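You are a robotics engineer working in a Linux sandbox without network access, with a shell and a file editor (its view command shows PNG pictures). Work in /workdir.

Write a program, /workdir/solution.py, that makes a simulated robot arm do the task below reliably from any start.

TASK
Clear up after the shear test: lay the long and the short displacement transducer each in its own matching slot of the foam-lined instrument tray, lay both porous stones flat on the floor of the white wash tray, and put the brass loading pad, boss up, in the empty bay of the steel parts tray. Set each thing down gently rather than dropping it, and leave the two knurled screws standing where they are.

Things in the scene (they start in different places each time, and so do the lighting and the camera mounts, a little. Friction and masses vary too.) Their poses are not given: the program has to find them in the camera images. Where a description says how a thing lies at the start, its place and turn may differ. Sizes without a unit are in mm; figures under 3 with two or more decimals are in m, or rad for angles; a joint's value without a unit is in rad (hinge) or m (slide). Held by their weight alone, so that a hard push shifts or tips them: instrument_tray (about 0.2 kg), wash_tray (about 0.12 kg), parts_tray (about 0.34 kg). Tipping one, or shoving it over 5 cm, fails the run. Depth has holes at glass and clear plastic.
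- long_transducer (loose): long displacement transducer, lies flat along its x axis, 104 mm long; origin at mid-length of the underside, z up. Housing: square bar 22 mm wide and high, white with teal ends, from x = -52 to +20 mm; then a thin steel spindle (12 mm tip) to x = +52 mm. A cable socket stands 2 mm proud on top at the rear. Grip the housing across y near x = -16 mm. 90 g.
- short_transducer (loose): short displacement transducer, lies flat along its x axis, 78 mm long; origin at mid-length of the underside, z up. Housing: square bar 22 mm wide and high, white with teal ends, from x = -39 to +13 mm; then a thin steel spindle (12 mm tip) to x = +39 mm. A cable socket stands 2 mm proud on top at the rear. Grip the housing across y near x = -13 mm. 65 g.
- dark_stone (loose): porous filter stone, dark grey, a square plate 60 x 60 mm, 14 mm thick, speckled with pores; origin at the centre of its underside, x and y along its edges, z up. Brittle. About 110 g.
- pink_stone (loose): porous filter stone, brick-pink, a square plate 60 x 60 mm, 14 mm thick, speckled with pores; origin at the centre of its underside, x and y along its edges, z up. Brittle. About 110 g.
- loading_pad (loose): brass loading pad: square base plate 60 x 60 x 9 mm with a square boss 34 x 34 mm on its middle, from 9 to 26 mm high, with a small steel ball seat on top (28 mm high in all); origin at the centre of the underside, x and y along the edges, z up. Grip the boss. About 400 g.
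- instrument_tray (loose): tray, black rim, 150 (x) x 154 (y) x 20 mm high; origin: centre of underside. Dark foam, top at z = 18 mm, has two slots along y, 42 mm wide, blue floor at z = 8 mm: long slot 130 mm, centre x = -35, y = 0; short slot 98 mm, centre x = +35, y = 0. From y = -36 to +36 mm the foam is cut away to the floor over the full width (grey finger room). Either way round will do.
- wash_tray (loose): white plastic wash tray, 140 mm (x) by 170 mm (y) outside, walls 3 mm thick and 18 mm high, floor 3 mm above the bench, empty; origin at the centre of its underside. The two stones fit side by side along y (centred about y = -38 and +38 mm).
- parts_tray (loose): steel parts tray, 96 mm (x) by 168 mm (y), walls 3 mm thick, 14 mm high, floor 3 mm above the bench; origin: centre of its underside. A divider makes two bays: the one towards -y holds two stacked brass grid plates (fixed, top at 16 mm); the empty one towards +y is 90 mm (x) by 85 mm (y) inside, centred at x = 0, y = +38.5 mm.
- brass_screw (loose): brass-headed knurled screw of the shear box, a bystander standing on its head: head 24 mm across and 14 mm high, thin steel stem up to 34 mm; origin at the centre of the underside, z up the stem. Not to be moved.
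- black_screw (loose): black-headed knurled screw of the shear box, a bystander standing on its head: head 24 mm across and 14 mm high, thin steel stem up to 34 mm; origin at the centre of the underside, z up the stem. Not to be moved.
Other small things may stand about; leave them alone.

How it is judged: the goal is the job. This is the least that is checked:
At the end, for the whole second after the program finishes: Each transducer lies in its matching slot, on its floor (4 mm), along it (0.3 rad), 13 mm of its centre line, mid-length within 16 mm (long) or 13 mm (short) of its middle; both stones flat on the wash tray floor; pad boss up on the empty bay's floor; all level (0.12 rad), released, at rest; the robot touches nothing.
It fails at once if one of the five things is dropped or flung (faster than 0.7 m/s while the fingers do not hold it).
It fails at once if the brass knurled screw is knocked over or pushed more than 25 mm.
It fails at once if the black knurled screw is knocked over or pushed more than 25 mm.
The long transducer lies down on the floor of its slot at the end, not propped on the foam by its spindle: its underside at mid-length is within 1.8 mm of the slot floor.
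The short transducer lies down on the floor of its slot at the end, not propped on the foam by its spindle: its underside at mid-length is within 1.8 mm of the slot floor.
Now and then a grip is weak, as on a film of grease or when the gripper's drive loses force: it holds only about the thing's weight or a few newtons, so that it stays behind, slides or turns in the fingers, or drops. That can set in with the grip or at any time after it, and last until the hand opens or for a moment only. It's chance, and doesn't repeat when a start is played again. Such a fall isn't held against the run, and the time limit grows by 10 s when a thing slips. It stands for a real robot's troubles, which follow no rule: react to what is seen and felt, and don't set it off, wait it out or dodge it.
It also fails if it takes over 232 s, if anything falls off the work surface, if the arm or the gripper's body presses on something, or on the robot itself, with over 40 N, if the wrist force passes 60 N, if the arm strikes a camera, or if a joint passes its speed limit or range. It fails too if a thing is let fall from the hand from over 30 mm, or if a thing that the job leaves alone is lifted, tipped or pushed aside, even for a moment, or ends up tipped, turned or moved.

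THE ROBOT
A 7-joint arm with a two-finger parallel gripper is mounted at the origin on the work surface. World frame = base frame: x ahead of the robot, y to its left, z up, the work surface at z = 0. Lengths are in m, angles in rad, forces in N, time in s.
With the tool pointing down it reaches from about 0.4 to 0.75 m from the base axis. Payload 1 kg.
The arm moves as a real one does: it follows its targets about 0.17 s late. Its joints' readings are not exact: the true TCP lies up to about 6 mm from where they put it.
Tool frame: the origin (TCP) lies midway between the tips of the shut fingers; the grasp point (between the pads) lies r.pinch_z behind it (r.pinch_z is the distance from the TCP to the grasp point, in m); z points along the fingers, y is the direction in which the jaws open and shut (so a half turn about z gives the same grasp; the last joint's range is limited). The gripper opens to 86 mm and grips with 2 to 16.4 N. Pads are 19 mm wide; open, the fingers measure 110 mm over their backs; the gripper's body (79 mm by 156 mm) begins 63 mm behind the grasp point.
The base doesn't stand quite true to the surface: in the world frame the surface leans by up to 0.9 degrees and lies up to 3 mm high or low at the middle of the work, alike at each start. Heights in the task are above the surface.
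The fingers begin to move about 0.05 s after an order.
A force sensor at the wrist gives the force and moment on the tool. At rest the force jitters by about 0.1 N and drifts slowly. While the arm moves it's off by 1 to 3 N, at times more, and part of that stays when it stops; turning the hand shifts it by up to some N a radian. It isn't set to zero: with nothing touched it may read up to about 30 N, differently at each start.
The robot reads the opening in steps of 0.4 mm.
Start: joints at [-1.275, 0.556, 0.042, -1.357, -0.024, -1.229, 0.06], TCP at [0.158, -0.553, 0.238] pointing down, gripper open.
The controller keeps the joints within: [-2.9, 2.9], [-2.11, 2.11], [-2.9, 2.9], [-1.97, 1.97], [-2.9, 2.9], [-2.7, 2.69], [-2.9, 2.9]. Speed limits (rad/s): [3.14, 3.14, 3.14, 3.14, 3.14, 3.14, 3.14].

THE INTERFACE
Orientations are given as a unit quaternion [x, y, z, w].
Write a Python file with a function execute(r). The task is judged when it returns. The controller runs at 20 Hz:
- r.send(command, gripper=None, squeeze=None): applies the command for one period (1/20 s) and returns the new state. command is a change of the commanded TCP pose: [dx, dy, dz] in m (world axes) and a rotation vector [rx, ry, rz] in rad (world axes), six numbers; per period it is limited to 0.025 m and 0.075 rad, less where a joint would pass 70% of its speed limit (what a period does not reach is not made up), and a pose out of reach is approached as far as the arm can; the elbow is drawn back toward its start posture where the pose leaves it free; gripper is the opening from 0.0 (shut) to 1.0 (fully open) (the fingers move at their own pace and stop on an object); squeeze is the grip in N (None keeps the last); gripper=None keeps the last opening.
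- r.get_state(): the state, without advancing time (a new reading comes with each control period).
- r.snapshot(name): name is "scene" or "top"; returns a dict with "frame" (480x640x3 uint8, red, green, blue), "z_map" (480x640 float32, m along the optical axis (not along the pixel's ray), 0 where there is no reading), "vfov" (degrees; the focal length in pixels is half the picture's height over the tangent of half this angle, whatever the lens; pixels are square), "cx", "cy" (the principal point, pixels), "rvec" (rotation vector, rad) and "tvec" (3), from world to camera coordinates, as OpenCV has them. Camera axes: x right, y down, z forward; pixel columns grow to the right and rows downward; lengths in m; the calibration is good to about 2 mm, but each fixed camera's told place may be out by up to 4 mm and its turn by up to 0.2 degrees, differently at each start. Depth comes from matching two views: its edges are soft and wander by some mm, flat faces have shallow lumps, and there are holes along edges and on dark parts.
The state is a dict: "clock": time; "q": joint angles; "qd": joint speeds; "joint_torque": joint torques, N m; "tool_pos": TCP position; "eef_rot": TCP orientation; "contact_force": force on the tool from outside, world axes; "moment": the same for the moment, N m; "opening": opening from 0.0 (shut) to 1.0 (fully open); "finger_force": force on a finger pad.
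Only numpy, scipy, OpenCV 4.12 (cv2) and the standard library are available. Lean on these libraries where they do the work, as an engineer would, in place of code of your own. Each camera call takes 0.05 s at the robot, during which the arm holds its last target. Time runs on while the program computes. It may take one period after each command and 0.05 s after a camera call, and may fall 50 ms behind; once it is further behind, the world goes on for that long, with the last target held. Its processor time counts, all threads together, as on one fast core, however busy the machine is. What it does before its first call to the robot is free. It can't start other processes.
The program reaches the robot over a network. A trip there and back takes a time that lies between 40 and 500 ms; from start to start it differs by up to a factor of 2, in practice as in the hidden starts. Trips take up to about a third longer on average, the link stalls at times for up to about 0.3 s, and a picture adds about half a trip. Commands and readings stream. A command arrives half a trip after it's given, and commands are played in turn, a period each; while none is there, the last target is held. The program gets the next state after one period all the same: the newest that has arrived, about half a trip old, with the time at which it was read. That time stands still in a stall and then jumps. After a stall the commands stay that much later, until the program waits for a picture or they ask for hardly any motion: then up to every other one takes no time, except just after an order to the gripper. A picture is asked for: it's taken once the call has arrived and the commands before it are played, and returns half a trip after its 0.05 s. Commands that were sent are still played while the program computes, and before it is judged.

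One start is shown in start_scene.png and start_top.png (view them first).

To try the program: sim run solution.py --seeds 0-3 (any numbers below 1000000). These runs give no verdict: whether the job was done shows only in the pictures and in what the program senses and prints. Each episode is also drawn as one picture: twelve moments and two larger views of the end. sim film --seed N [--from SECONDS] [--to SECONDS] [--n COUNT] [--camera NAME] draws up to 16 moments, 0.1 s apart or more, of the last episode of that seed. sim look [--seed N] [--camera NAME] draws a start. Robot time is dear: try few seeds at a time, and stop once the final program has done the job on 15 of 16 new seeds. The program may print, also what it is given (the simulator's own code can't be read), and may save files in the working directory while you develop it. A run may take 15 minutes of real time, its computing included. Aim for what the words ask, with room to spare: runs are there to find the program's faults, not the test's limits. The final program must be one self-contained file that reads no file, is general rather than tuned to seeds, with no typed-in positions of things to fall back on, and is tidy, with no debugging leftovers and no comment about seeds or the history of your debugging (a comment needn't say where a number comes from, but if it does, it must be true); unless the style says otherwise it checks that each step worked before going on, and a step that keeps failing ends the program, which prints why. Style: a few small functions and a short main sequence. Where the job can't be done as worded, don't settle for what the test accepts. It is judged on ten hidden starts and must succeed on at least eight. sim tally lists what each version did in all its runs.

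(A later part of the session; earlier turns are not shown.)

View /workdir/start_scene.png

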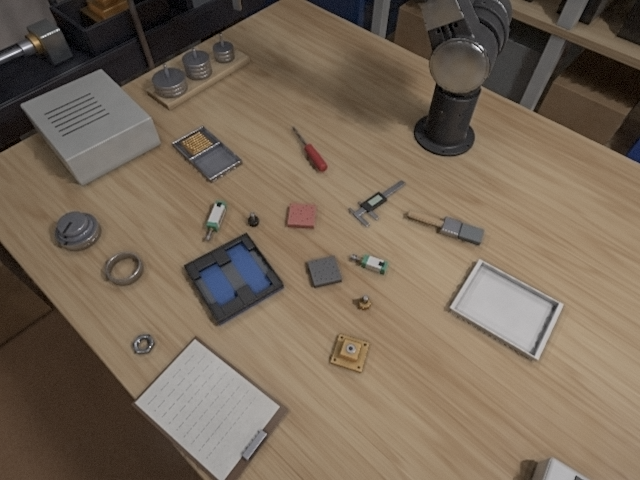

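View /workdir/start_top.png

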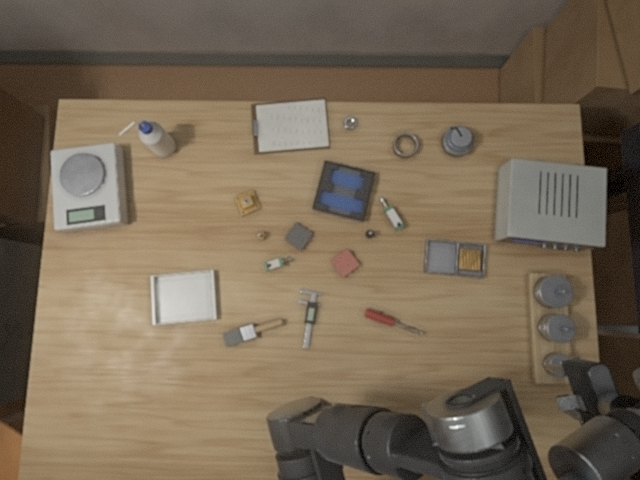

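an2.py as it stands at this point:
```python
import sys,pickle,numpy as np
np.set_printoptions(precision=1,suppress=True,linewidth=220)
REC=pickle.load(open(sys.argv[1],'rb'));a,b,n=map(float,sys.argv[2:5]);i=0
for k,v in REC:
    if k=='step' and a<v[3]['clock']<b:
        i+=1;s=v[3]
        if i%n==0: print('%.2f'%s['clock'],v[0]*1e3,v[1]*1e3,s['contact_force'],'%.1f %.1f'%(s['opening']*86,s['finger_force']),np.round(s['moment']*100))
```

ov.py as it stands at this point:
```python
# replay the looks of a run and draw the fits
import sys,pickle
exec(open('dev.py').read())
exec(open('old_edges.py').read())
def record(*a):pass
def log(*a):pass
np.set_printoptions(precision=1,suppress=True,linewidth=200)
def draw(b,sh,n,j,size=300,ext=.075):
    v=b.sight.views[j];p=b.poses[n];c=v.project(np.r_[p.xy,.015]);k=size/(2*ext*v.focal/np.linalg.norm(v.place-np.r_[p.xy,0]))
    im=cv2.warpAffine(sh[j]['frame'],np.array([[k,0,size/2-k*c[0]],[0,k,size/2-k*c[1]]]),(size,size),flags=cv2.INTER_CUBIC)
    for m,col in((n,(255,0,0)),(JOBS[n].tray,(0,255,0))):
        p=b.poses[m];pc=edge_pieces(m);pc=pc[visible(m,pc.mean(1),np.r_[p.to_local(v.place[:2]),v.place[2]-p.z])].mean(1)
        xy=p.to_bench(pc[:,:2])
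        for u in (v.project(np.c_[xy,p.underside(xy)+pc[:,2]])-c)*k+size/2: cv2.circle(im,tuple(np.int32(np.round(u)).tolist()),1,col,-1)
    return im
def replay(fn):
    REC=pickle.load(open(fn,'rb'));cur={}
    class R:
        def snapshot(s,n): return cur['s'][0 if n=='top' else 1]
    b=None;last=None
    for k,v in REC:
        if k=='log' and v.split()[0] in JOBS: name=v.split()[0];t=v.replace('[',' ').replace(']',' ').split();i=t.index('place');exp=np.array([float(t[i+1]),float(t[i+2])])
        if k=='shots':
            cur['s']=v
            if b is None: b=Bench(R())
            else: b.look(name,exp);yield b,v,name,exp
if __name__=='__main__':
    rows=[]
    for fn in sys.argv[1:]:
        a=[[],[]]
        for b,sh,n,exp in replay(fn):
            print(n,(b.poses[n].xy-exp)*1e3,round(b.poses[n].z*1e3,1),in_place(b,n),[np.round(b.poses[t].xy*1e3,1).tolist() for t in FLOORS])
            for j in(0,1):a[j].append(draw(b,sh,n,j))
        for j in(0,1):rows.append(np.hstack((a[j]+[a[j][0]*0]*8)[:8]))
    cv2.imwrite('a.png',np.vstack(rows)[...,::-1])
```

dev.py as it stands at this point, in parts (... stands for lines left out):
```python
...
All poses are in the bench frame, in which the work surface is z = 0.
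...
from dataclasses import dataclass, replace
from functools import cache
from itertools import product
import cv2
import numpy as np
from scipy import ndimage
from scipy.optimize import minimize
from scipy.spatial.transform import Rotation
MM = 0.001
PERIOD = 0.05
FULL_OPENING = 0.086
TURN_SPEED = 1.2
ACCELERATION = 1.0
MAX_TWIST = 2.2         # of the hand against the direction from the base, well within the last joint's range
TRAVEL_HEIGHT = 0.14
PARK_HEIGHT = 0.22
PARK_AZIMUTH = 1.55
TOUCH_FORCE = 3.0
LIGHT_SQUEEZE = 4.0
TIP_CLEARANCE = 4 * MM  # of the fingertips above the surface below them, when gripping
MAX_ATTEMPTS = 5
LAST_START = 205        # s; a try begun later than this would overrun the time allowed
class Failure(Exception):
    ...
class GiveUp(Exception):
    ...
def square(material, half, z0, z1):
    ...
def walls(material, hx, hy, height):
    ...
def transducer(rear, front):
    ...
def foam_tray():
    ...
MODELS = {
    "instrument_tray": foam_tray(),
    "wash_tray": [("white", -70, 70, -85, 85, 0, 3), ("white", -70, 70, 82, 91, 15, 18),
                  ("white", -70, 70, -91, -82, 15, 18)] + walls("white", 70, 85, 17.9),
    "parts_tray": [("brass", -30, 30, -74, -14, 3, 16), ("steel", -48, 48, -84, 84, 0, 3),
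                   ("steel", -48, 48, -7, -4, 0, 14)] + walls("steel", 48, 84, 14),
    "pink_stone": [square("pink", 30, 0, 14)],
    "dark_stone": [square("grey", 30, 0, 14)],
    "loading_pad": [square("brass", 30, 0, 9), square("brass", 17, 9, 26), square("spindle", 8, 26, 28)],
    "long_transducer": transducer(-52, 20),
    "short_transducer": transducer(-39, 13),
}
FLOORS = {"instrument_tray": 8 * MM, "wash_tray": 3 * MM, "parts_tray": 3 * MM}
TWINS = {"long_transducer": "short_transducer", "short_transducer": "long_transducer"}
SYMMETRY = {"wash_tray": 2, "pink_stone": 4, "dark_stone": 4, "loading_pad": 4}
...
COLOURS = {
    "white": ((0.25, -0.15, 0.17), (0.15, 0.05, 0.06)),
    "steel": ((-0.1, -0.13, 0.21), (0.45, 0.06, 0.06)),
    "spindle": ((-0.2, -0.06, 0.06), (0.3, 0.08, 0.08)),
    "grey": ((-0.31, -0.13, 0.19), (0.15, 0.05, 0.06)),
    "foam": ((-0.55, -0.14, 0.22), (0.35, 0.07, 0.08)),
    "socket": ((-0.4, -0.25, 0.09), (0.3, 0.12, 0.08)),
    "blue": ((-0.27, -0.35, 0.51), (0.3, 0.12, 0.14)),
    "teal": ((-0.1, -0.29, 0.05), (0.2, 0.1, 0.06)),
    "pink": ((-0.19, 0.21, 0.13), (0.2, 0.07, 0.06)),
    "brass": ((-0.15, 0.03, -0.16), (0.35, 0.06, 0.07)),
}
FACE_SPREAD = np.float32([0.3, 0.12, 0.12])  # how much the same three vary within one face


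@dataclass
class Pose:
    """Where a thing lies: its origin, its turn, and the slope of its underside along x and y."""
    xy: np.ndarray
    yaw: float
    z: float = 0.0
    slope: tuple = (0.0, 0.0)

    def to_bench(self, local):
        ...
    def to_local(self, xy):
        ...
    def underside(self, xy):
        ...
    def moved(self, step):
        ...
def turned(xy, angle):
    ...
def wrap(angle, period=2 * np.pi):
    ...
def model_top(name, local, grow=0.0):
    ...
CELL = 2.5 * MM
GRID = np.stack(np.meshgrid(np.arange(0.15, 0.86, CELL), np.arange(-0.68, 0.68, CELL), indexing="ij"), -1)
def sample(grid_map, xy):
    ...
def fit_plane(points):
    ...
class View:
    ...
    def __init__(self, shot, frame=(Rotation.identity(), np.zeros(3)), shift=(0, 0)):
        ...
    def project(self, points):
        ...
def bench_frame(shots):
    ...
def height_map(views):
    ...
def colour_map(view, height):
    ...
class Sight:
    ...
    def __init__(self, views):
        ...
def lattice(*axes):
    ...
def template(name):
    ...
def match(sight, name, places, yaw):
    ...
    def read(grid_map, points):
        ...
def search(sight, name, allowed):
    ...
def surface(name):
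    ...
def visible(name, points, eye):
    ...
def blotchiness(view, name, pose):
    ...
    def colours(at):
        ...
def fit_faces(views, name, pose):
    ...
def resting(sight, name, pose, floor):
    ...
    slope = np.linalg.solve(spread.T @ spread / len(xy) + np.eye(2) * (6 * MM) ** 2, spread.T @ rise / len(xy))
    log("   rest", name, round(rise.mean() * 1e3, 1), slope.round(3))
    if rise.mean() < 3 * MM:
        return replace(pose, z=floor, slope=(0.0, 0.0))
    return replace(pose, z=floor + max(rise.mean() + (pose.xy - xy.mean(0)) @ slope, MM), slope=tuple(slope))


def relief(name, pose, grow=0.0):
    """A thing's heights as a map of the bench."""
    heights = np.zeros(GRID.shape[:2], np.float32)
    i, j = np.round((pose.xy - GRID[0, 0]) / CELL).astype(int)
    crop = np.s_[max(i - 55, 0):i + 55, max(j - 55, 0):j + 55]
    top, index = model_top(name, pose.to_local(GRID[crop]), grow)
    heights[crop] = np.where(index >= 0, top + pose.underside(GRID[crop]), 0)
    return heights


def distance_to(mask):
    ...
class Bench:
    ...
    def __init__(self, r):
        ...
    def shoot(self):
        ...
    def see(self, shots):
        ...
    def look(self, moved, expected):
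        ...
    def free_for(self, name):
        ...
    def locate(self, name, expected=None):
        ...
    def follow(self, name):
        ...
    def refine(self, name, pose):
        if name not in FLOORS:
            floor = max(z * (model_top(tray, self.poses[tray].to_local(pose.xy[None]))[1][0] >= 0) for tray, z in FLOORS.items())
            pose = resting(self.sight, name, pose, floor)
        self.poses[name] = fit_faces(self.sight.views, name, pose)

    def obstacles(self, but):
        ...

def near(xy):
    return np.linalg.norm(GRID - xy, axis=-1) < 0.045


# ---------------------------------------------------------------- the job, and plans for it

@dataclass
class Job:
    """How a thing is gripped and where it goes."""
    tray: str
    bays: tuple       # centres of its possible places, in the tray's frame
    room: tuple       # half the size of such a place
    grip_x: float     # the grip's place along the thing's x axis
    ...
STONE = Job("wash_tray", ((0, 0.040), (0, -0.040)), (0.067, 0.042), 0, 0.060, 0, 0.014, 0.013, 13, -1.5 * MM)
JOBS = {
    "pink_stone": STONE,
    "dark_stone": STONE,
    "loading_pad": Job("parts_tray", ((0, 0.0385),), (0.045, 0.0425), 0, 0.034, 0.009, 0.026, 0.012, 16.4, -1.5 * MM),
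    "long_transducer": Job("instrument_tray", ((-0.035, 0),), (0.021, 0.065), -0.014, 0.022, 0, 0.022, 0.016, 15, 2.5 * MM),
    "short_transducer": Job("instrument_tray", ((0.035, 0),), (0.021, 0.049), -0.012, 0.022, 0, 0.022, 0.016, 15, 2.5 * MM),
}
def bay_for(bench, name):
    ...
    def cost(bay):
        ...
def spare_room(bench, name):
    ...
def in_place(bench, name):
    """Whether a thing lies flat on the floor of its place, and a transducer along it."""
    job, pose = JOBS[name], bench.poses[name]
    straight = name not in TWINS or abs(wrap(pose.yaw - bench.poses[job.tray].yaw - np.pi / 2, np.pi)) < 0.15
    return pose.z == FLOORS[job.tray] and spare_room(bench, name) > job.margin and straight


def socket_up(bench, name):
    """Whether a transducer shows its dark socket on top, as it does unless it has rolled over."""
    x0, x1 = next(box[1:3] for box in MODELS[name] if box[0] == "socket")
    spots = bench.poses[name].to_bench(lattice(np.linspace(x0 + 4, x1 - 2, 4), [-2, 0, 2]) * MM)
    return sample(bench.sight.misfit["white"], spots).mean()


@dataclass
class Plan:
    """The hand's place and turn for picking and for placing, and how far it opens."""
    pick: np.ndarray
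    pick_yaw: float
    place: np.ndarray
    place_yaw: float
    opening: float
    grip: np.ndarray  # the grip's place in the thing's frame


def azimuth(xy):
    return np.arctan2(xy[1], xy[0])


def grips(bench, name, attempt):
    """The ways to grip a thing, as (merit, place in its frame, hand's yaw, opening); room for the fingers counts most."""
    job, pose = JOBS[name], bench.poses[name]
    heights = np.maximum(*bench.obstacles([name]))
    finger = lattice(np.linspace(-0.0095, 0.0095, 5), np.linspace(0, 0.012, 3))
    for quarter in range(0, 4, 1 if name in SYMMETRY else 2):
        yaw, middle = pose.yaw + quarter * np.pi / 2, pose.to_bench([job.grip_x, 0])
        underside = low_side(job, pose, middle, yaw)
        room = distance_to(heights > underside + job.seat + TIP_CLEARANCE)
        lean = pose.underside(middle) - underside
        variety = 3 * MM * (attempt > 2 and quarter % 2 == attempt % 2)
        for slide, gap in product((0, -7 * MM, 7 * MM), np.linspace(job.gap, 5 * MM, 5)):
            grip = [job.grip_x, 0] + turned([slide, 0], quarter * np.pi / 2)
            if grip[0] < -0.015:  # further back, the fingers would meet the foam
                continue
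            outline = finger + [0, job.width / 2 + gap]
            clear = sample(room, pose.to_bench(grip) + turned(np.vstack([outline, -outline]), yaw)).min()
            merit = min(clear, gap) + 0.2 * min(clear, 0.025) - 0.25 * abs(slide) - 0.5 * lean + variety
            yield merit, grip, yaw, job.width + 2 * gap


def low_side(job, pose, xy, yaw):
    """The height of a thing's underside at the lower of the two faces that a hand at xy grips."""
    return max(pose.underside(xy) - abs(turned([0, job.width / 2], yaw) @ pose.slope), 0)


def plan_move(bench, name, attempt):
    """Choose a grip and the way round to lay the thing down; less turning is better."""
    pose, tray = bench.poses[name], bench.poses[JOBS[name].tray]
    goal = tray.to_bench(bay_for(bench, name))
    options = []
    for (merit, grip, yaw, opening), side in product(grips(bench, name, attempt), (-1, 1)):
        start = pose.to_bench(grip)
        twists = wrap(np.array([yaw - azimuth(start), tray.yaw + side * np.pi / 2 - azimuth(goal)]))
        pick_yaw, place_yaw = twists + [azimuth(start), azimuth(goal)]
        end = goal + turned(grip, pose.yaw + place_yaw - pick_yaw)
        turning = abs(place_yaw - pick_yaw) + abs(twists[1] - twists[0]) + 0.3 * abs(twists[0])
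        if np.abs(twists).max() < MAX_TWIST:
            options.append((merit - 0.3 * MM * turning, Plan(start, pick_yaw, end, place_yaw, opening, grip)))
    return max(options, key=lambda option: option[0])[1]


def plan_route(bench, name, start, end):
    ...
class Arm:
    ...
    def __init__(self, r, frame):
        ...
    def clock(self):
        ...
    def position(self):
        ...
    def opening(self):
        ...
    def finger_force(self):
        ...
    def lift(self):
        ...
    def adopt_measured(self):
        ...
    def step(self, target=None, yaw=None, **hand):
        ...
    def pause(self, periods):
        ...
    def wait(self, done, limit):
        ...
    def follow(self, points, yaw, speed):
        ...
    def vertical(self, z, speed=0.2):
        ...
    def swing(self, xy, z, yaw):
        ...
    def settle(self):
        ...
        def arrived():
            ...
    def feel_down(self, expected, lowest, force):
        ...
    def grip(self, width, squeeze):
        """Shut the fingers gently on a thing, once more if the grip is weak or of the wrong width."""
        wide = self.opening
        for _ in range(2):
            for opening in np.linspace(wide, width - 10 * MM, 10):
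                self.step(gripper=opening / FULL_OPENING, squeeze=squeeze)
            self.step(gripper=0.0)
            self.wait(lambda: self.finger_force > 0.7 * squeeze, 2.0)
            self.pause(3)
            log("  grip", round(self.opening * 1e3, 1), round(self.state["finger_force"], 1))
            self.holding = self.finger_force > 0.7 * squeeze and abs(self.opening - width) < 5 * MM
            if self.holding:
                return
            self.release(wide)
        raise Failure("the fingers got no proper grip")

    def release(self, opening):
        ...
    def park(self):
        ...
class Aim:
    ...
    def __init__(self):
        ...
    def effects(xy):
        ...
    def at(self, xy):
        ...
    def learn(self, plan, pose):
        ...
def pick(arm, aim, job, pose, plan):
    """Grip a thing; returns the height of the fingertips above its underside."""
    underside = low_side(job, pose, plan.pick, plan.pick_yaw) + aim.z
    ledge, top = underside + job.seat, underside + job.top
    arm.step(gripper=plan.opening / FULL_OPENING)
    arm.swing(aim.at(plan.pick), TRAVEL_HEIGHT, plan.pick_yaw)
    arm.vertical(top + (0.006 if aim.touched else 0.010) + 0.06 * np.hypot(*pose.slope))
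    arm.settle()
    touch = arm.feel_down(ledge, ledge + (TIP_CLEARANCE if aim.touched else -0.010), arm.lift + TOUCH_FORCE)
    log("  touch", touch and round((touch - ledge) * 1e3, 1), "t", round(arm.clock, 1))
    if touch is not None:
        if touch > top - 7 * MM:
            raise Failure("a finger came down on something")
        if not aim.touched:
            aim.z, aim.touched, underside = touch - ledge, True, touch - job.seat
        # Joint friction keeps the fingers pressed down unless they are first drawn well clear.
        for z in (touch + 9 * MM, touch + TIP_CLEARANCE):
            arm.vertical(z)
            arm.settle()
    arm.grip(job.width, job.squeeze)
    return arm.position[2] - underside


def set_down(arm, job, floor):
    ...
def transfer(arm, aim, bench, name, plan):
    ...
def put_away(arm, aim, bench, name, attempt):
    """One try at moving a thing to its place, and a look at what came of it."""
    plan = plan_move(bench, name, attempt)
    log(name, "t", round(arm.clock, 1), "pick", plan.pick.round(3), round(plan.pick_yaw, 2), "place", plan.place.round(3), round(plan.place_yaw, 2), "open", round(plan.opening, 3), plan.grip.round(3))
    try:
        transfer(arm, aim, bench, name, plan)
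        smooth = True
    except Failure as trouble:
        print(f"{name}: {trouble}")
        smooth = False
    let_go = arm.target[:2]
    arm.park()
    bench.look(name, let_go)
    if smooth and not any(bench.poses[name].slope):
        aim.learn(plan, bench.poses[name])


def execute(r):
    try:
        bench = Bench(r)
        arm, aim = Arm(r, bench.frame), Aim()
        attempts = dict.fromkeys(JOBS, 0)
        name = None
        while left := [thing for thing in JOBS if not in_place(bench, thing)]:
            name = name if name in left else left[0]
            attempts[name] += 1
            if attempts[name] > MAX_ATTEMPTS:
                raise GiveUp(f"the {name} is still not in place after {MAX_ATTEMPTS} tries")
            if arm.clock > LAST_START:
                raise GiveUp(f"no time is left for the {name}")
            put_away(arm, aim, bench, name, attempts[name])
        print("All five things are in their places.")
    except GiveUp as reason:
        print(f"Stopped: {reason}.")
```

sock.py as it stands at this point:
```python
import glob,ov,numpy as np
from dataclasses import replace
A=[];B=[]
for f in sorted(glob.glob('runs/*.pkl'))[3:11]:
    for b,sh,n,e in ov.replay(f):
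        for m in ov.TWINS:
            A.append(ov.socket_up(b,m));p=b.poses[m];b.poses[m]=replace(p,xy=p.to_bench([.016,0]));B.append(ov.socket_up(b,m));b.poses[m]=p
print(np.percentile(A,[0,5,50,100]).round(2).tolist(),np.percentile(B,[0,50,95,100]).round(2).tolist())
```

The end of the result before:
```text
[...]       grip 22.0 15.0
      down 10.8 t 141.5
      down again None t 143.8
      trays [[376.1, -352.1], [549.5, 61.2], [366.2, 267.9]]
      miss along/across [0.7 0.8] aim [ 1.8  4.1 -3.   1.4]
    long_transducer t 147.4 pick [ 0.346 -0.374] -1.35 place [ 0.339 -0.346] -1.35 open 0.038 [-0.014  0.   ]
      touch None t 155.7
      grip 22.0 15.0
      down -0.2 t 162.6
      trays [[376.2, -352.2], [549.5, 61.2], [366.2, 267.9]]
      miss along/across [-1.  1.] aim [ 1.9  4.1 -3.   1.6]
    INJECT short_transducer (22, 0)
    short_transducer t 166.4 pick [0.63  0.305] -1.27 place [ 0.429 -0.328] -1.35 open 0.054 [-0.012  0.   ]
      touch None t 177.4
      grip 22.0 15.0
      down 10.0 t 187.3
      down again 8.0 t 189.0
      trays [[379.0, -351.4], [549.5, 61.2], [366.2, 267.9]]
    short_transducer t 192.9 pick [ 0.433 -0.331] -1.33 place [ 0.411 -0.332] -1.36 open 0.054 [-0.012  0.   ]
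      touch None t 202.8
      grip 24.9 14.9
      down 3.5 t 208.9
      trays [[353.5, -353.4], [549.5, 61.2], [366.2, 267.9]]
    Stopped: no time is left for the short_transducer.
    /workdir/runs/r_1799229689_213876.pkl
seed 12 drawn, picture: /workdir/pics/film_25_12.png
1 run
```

```bash
cd /workdir; python3 an2.py runs/r_1799229689_213876.pkl 200 213 4; sed -i 's/\[:8\]/[-8:]/; s/(a\[j\]+\[a\[j\]\[0\]\*0\]\*8)/([a[j][0]*0]*8+a[j])/' ov.py; python3 ov.py runs/r_1799229689_213876.pkl
```

View /workdir/a.png

```text
200.16 [ 431.7 -336.1   29.8] [ 431.6 -336.3   35.7] [ 4.4 15.9 -3.7] 54.1 0.0 [-69.  36.  60.]
200.39 [ 431.7 -336.1   27.6] [ 431.6 -336.2   32.3] [ 4.5 15.3 -4.1] 54.1 0.0 [-69.  36.  61.]
200.56 [ 431.7 -336.1   25.1] [ 431.5 -336.2   30.8] [ 4.8 15.9 -4. ] 54.1 0.0 [-69.  37.  61.]
200.72 [ 431.7 -336.1   24.5] [ 431.3 -336.    30.4] [ 4.8 16.1 -4. ] 54.1 0.0 [-70.  36.  61.]
200.99 [ 431.7 -336.1   24.1] [ 431.6 -336.3   29.8] [ 4.9 15.9 -4.1] 54.1 0.0 [-69.  36.  62.]
201.18 [ 431.7 -336.1   22.3] [ 431.7 -336.3   27.4] [ 5.  16.  -3.9] 54.1 0.0 [-70.  36.  61.]
201.38 [ 431.7 -336.1   19.6] [ 431.6 -336.3   25.2] [ 4.8 15.9 -4. ] 54.1 0.0 [-71.  35.  61.]
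201.59 [ 431.7 -336.1   18.6] [ 431.4 -336.1   24.5] [ 4.6 16.1 -3.9] 54.1 0.0 [-70.  37.  60.]
201.80 [ 431.7 -336.1   18.1] [ 431.3 -336.1   23.9] [ 4.6 16.  -3.8] 54.1 0.0 [-69.  36.  61.]
201.96 [ 431.7 -336.1   17. ] [ 431.8 -336.4   22.5] [ 4.5 15.7 -3.9] 54.1 0.0 [-70.  36.  61.]
202.20 [ 431.7 -336.1   16.1] [ 431.7 -336.3   19.6] [ 4.7 16.  -4.1] 54.1 0.0 [-69.  36.  61.]
202.35 [ 431.7 -336.1   16.1] [ 431.7 -336.3   18.9] [ 4.8 15.8 -3.7] 54.1 0.0 [-69.  36.  60.]
202.54 [ 431.7 -336.1   16.1] [ 431.6 -336.2   18.3] [ 4.5 16.  -4. ] 54.1 0.0 [-68.  36.  60.]
202.80 [ 431.7 -336.1   16.1] [ 431.5 -336.2   16.7] [ 4.7 16.  -3.9] 54.1 0.0 [-70.  37.  62.]
202.99 [ 431.7 -336.1   16.1] [ 431.3 -336.1   16.1] [ 4.9 15.9 -4. ] 54.1 0.0 [-69.  36.  61.]
203.19 [ 431.7 -336.1   16.1] [ 431.6 -336.2   16.1] [ 4.7 15.9 -4. ] 54.1 0.0 [-70.  36.  61.]
203.37 [ 431.7 -336.1   16.1] [ 431.6 -336.3   16.1] [ 4.8 16.2 -4. ] 48.0 0.0 [-70.  36.  61.]
203.60 [ 431.7 -336.1   16.1] [ 432.6 -336.    16.1] [ 5.7 16.1 -4.5] 27.4 0.7 [-65.  18.  59.]
203.79 [ 431.7 -336.1   16.1] [ 432.1 -335.7   16.1] [ 5.5 17.  -3.7] 24.9 14.9 [-48.  29.  58.]
203.98 [ 431.7 -336.1   21.7] [ 431.5 -336.4   16.1] [ 5.4 16.2 -4.6] 24.9 14.9 [-56.  29.  57.]
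204.15 [ 431.7 -336.1   34.6] [ 431.5 -336.4   16.1] [ 5.5 16.  -3.7] 24.9 14.9 [-59.  31.  57.]
204.32 [ 431.7 -336.1   48.2] [ 431.5 -336.4   16.1] [ 5.  16.4 -3. ] 24.9 14.9 [-54.  37.  57.]
204.60 [ 431.7 -336.1   56.2] [ 430.4 -335.6   16.2] [ 5.8 15.6 -6.2] 24.9 15.0 [-73.  28.  64.]
204.75 [ 425.8 -336.5   56.6] [ 428.9 -335.1   23.6] [ 4.  16.  -6.1] 24.9 14.9 [-71.  45.  60.]
204.97 [ 411.9 -337.3   56.6] [ 431.1 -336.    41. ] [ 4.6 16.1 -6.5] 24.9 14.7 [-69.  43.  60.]
205.20 [ 409.1 -337.4   54.2] [ 431.6 -336.3   53.9] [ 4.5 15.9 -6.1] 24.9 14.5 [-70.  44.  61.]
205.40 [ 409.1 -337.4   41.7] [ 431.3 -336.9   57.5] [ 5.3 15.3 -6.2] 24.9 14.5 [-70.  35.  58.]
205.56 [ 409.1 -337.4   33.6] [ 422.4 -335.7   57.6] [ 5.7 16.2 -5.8] 24.9 14.5 [-64.  28.  62.]
205.75 [ 409.1 -337.4   33.6] [ 411.2 -337.8   56.9] [ 5.1 16.  -5.5] 24.9 14.5 [-67.  30.  61.]
205.98 [ 409.1 -337.4   33.6] [ 411.5 -339.    50.8] [ 5.1 15.3 -6.1] 24.9 14.6 [-64.  24.  59.]
206.18 [ 409.1 -337.4   33.6] [ 408.8 -337.9   37.3] [ 5.1 15.4 -6.1] 24.9 14.8 [-67.  28.  62.]
206.38 [ 409.1 -337.4   33.6] [ 408.9 -338.    34.4] [ 5.2 15.9 -5.9] 24.9 14.8 [-64.  29.  61.]
206.59 [ 409.1 -337.4   29.6] [ 409.  -337.9   33.9] [ 5.2 16.  -5.6] 24.9 14.8 [-66.  27.  61.]
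206.80 [ 409.1 -337.4   27.8] [ 408.9 -337.8   33.7] [ 4.9 16.  -5.8] 24.9 14.8 [-68.  26.  62.]
207.00 [ 409.1 -337.4   27.5] [ 409.1 -337.8   32.8] [ 4.8 16.2 -5.5] 24.9 14.8 [-66.  27.  61.]
207.12 [ 409.1 -337.4   24.8] [ 408.9 -337.7   30.8] [ 5.2 16.1 -5.5] 24.9 14.9 [-67.  27.  62.]
207.40 [ 409.1 -337.4   22.4] [ 408.5 -337.8   27.9] [ 5.3 16.1 -5.9] 24.9 14.9 [-65.  28.  61.]
207.57 [ 409.1 -337.4   21.7] [ 408.3 -338.1   27.5] [ 4.8 16.4 -5.8] 24.9 14.9 [-65.  33.  59.]
207.74 [ 409.1 -337.4   20.1] [ 408.6 -338.2   25.5] [ 5.1 16.2 -5.8] 24.9 14.9 [-62.  28.  59.]
207.99 [ 409.1 -337.4   17.3] [ 408.4 -338.    22.6] [ 5.2 16.2 -6.1] 24.9 14.9 [-69.  33.  61.]
208.18 [ 409.1 -337.4   15.8] [ 408.5 -337.8   21.6] [ 4.7 15.7 -6. ] 24.9 14.9 [-70.  41.  63.]
208.37 [ 409.1 -337.4   14.5] [ 408.7 -337.7   20. ] [ 5.1 15.7 -6.1] 24.9 14.9 [-70.  40.  63.]
208.58 [ 409.1 -337.4   13.6] [ 409.1 -337.6   17.6] [ 5.3 15.7 -6.2] 24.9 15.0 [-70.  36.  63.]
208.74 [ 409.1 -337.4   13.6] [ 409.2 -337.6   16.5] [ 5.3 16.3 -5.9] 24.9 15.0 [-68.  32.  63.]
208.93 [ 409.1 -337.4   13.6] [ 409.2 -337.6   16.1] [ 4.9 16.6 -2.3] 24.9 15.0 [-52.  37.  61.]
209.17 [ 409.1 -337.4   18.1] [ 409.2 -337.6   16. ] [ 3.2 18.4  6.3] 24.9 15.0 [-14.  54.  62.]
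209.38 [ 409.1 -337.4   18.6] [ 409.2 -337.6   16. ] [ 3.3 18.7  7.1] 24.9 15.0 [-13.  59.  62.]
209.59 [ 409.1 -337.4   18.6] [ 409.2 -337.6   16. ] [ 3.4 18.8  6.8] 24.9 15.0 [-9. 53. 63.]
209.80 [ 409.1 -337.4   18.6] [ 408.6 -337.3   14.7] [ 4.6 15.9 -3.8] 29.6 0.0 [-68.  37.  61.]
209.99 [ 409.1 -337.4   26.7] [ 407.2 -336.    15.1] [ 3.3 16.2 -4.3] 33.9 0.0 [-62.  41.  61.]
210.18 [ 409.1 -337.4   55.9] [ 408.3 -336.8   17.1] [ 4.9 16.5 -4.4] 33.9 0.0 [-67.  38.  62.]
210.38 [ 409.1 -337.4   93.6] [ 408.3 -337.5   18.2] [ 4.7 15.8 -4.4] 33.9 0.0 [-68.  38.  61.]
210.51 [ 409.1 -337.4  126.1] [ 407.9 -337.1   19.8] [ 4.2 15.9 -4.7] 33.9 0.0 [-68.  37.  61.]
210.76 [ 409.1 -337.4  140. ] [ 406.4 -335.5   39.3] [ 5.3 15.6 -4.1] 33.9 0.0 [-67.  38.  61.]
210.96 [ 398.7 -350.7  142.9] [ 408.1 -335.9   73.6] [ 4.9 15.9 -3.6] 33.9 0.0 [-68.  37.  61.]
211.18 [ 369.1 -384.4  150.8] [ 408.4 -336.1  112.1] [ 5.1 15.5 -4. ] 33.9 0.0 [-69.  36.  61.]
211.39 [ 321.6 -428.4  162. ] [ 408.9 -336.9  136. ] [ 4.3 15.7 -3.8] 33.9 0.0 [-69.  35.  60.]
211.60 [ 259.5 -472.4  175.2] [ 404.4 -342.6  140.8] [ 6.2 16.8 -3.6] 33.9 0.0 [-63.  33.  62.]
211.79 [ 188.9 -508.3  188.8] [ 380.  -372.1  147.6] [ 5.  16.7 -4.2] 33.9 0.0 [-66.  34.  63.]
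211.99 [ 118.8 -532.3  201.5] [ 339.2 -412.9  157.5] [ 5.8 15.9 -4.9] 33.9 0.0 [-65.  33.  62.]
212.18 [  59.5 -544.7  211.8] [ 285.1 -455.5  169.6] [ 6.3 15.1 -5.1] 33.9 0.0 [-65.  35.  62.]
212.36 [  21.1 -549.2  218.4] [ 226.3 -490.7  181.9] [ 5.1 16.3 -6.1] 33.9 0.0 [-64.  35.  60.]
212.60 [  11.4 -549.9  220. ] [ 140.6 -525.8  198.8] [ 4.6 15.9 -4. ] 33.9 0.0 [-62.  35.  56.]
pink_stone [0.7 2. ] 3.0 True [[374.4, -350.3], [549.5, 61.2], [366.3, 268.2]]
dark_stone [ 0.3 -1. ] 12.8 False [[374.4, -350.3], [549.5, 61.3], [366.3, 268.2]]
dark_stone [0.4 4.2] 3.0 True [[374.4, -350.3], [549.5, 61.3], [366.3, 268.2]]
loading_pad [1.8 0.4] 3.0 True [[374.4, -350.4], [549.5, 61.2], [366.2, 267.9]]
long_transducer [-2.5 10.7] 8.0 False [[376.2, -352.2], [549.5, 61.2], [366.2, 267.9]]
long_transducer [  4.1 -13.8] 8.0 False [[376.1, -352.1], [549.5, 61.2], [366.2, 267.9]]
long_transducer [  3.9 -12.5] 8.0 True [[376.2, -352.2], [549.5, 61.2], [366.2, 267.9]]
short_transducer [  7.  -14.5] 11.5 False [[379.0, -351.4], [549.5, 61.2], [366.2, 267.9]]
short_transducer [  1.1 -12.3] 10.9 False [[353.5, -353.4], [549.5, 61.2], [366.2, 267.9]]
```

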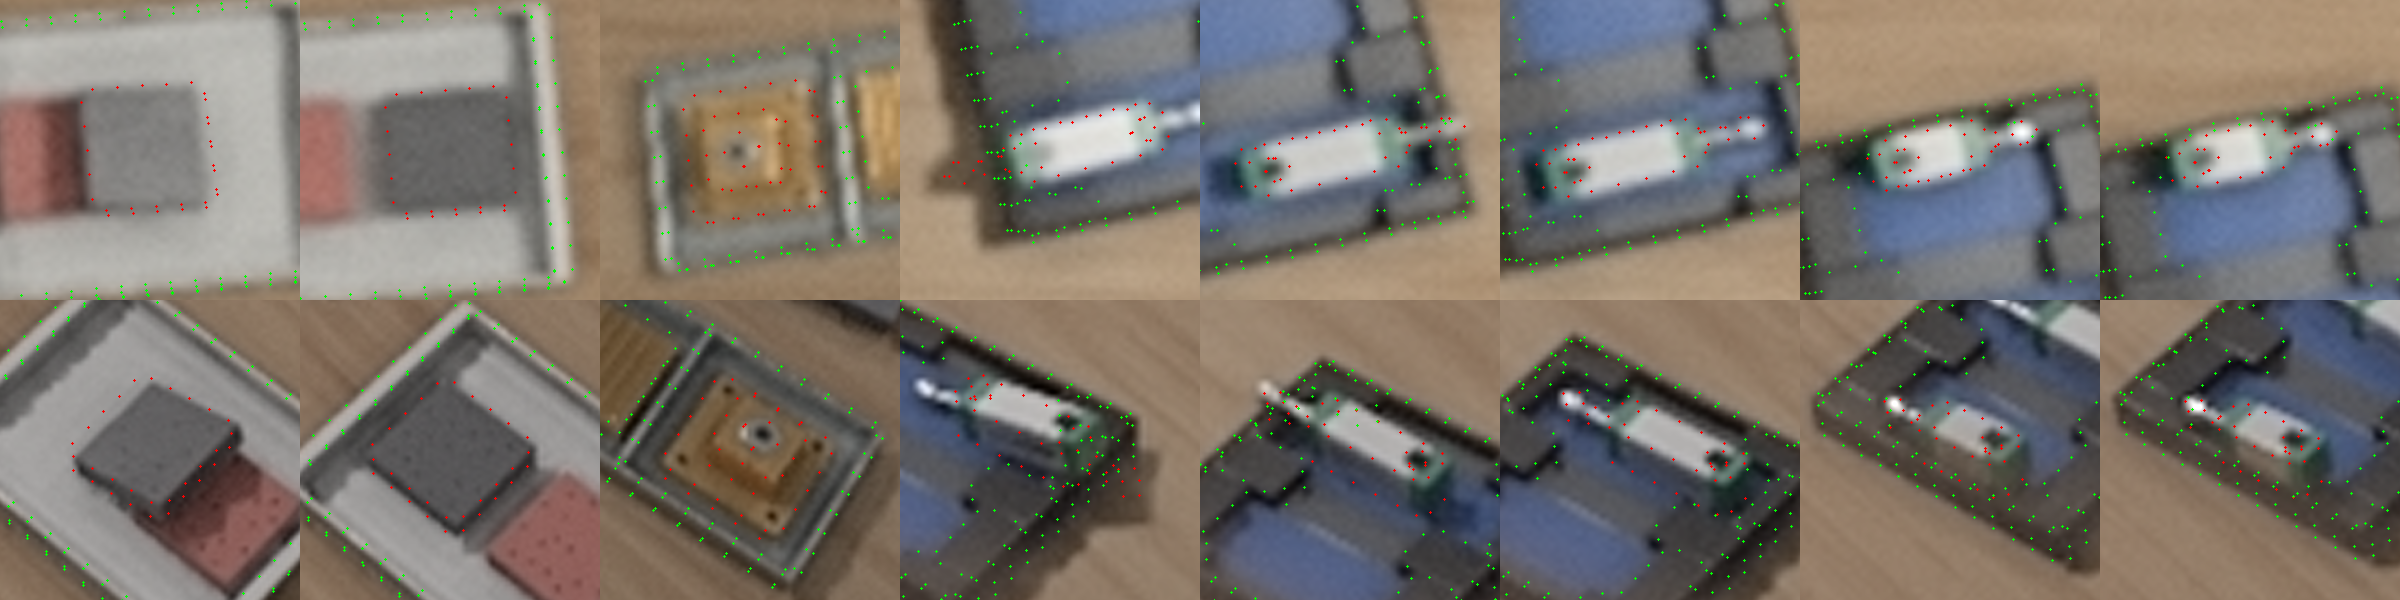

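```bash
cd /workdir; python3 - <<'E'
s=open('dev.py').read()
def rep(a,b):
    global s
    assert a in s,a
    s=s.replace(a,b)
a=s.index('def socket_up');b=s.index('@dataclass\nclass Plan');s=s[:a]+s[b:]
rep('def relief(','''def socket_shows(sight, name, pose):
    """How unlike the white housing the place of a transducer's socket looks, from 0 to 1."""
    x0, x1 = next(box[1:3] for box in MODELS[name] if box[0] == "socket")
    spots = lattice(np.linspace(x0 + 5, x1 - 2, 4), [-2, 0, 2]) * MM
    return sample(sight.misfit["white"], pose.to_bench(spots)).mean()


def end_for_end(name, pose):
    """A transducer's pose turned half round the middle of its housing."""
    _, x0, x1, *_ = MODELS[name][0]
    xy = pose.to_bench([(x0 + x1) * MM, 0])
    return Pose(xy, pose.yaw + np.pi, pose.underside(xy) if any(pose.slope) else pose.z, pose.slope)


def relief(''')
rep('''        self.poses[name] = fit_faces(self.sight.views, name, pose)
''','''        pose = fit_faces(self.sight.views, name, pose)
        if name in TWINS:
            other = fit_faces(self.sight.views, name, end_for_end(name, pose))
            log("   socket", name, round(socket_shows(self.sight, name, pose), 2), round(socket_shows(self.sight, name, other), 2))
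            pose = max(pose, other, key=lambda p: socket_shows(self.sight, name, p))
        self.poses[name] = pose
''')
rep("abs(self.opening - width) < 5 * MM","abs(self.opening - width) < 2 * MM")
a=s.index('def grips(');b=s.index('def low_side')
s=s[:a]+'''def grips(bench, name, attempt):
    """The ways to grip a thing, as (merit, place in its frame, hand's yaw, opening, seat).

    Room for the fingers counts most. A tall thing that lies against a rim can be gripped above the rim.
    """
    job, pose = JOBS[name], bench.poses[name]
    heights = np.maximum(*bench.obstacles([name]))
    seats = [job.seat] + ([job.top - 11 * MM] if job.top > 0.02 else [])
    middle = pose.to_bench([job.grip_x, 0])
    for quarter, seat in product(range(0, 4, 1 if name in SYMMETRY else 2), seats):
        yaw = pose.yaw + quarter * np.pi / 2
        underside = low_side(job, pose, middle, yaw)
        room = distance_to(heights > underside + seat + TIP_CLEARANCE)
        base = (3 * MM * (attempt > 2 and quarter % 2 == attempt % 2) - 13 * MM * (seat > job.seat)
                - 0.5 * (pose.underside(middle) - underside))
        for slide, gap in product((0, -7 * MM, 7 * MM), np.linspace(job.gap, 5 * MM, 5)):
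            grip = [job.grip_x, 0] + turned([slide, 0], quarter * np.pi / 2)
            if grip[0] < -0.015:  # further back, the fingers would meet the foam
                continue
            inner = job.width / 2 + gap
            clear, between = (least_room(room, pose.to_bench(grip), yaw, *span)
                              for span in ((inner, inner + 12 * MM), (job.width / 2 + MM, inner)))
            merit = base + min(clear, gap) + 0.2 * min(clear, 0.025) - 0.25 * abs(slide) - 0.03 * (between < MM)
            yield merit, grip, yaw, 2 * inner, seat


def least_room(room, xy, yaw, inner, outer):
    """The least of a map over two strips as wide as the pads, on both sides of a hand at xy."""
    strip = lattice(np.linspace(-0.0095, 0.0095, 5), np.linspace(inner, outer, 7))
    return sample(room, xy + turned(np.vstack([strip, -strip]), yaw)).min()


'''+s[b:]
rep("(merit, grip, yaw, opening), side","(merit, grip, yaw, opening, seat), side")
rep("place_yaw, opening, grip)))","place_yaw, opening, grip, seat)))")
rep("    grip: np.ndarray  # the grip's place in the thing's frame\n","    grip: np.ndarray  # the grip's place in the thing's frame\n    seat: float       # the height above its underside that the fingertips stay clear of\n")
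rep("ledge, top = underside + job.seat, underside","ledge, top = underside + plan.seat, underside")
rep("touch - job.seat","touch - plan.seat")
rep("plan.grip.round(3))","plan.grip.round(3), 'seat', plan.seat)")
rep('''        print("All five''','''        for name in TWINS:
            if socket_shows(bench.sight, name, bench.poses[name]) < 0.3:
                raise GiveUp(f"the {name} is in its slot but seems to lie on its side")
        print("All five''')
rep('''    if smooth and not any''','''    print(f"{arm.clock:4.0f} s  {name}, try {attempt}: {'in place' if in_place(bench, name) else 'not in place'}, "
          f"{spare_room(bench, name) / MM:.1f} mm to spare")
    if smooth and not any''')
open('dev.py','w').write(s)
E
cat > t5.py <<'E'
import ov,pickle,numpy as np,glob
def log(*a):
    if 'socket' in a[0]: S.append(a[2:]);print(*a) if abs(a[2]-a[3])<.3 or a[3]>a[2] else 0
ov.log=log;S=[]
f='runs/r_1799229689_213876.pkl'
for b,sh,n,e in ov.replay(f):
    p=ov.plan_move(b,n,2);print(n,ov.in_place(b,n),round(b.poses[n].yaw,2),round(b.poses[n].z,4),p.opening,p.seat,p.grip)
for g in sorted(glob.glob('runs/*.pkl'))[3:11]:
    for _ in ov.replay(g):pass
print(np.percentile(S,[0,50,100],axis=0).round(2).tolist())
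st=[v for k,v in pickle.load(open(f,'rb')) if k=='step'];F=np.array([v[3]['contact_force'] for v in st]);F=np.linalg.norm(F-F[0],axis=1);i=F.argmax()
for v in st[i-24:i+8:2]:print('%.2f'%v[3]['clock'],v[0]*1e3,v[1]*1e3,v[3]['contact_force'],round(v[3]['opening']*86))
E
OMP_NUM_THREADS=1 python3 t5.py
```

```text
pink_stone True 1.67 0.003 0.08199999999999999 0 [0. 0.]
dark_stone False 0.13 0.0128 0.086 0 [0. 0.]
dark_stone True 1.67 0.003 0.08199999999999999 0 [0. 0.]
loading_pad True 0.16 0.003 0.058 0.009 [0. 0.]
   socket long_transducer 0.41 0.32
long_transducer False 1.81 0.008 0.054 0.011 [-0.  0.]
   socket long_transducer 0.55 0.34
long_transducer False 4.93 0.008 0.054 0.011 [-0.  0.]
long_transducer True 4.94 0.008 0.054 0.011 [-0.  0.]
   socket short_transducer 0.4 0.27
short_transducer False 4.95 0.0115 0.054 0.011 [-0.  0.]
   socket long_transducer 0.51 0.33
   socket short_transducer 0.46 0.3
short_transducer False 4.94 0.0109 0.054 0.011 [-0.  0.]
   socket long_transducer 0.51 0.23
   socket long_transducer 0.55 0.27
   socket long_transducer 0.54 0.26
   socket long_transducer 0.53 0.28
   socket long_transducer 0.47 0.19
   socket long_transducer 0.46 0.2
   socket short_transducer 0.54 0.27
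   socket short_transducer 0.51 0.23
   socket long_transducer 0.37 0.37
   socket long_transducer 0.7 0.4
   socket long_transducer 0.71 0.41
[[0.37, 0.1], [0.71, 0.23], [0.84, 0.41]]
132.99 [ 331.6 -329.    18.7] [ 331.6 -329.2   24.6] [ 4.5 16.2 -3.9] 54
133.11 [ 331.6 -329.    18.5] [ 331.6 -329.3   24.3] [ 4.4 16.  -3.5] 54
133.24 [ 331.6 -329.    17.8] [ 331.7 -329.4   22.5] [ 4.6 15.9 -3.5] 54
133.32 [ 331.6 -329.    15.8] [ 331.8 -329.5   21. ] [ 4.8 16.1 -3.9] 54
133.40 [ 331.6 -329.    14.6] [ 331.8 -329.4   19.9] [ 4.8 16.  -3.7] 54
133.57 [ 331.6 -329.    13.5] [ 332.1 -329.3   19.1] [ 4.4 16.  -3.6] 54
133.67 [ 331.6 -329.    12.9] [ 331.9 -329.5   18.9] [ 4.6 15.9 -3.1] 54
133.72 [ 331.6 -329.    12.9] [ 331.9 -329.5   18.9] [ 4.5 16.2 -2.2] 54
133.86 [ 331.6 -329.    13.7] [ 331.9 -329.5   18.8] [ 3.8 17.7  5.3] 54
133.97 [ 331.6 -329.    18.8] [ 331.9 -329.5   18.7] [ 3.2 19.4 15.1] 54
134.07 [ 331.6 -329.    24.9] [ 331.9 -329.6   18.7] [ 2.7 21.  22.2] 54
134.15 [ 331.6 -329.    27.8] [ 331.9 -329.5   18.6] [ 2.2 21.8 26.8] 54
134.25 [ 331.6 -329.    27.8] [ 331.9 -329.6   18.6] [ 2.1 22.4 29.7] 54
134.35 [ 331.6 -329.    27.8] [ 331.9 -329.6   18.6] [ 2.1 22.4 29.5] 54
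134.48 [ 331.6 -329.    27.8] [ 331.9 -329.6   18.6] [ 3.  20.7 25.3] 54
134.58 [ 331.6 -329.    27.8] [ 331.9 -329.5   18.9] [ 5.5 15.4 -0.5] 54
```

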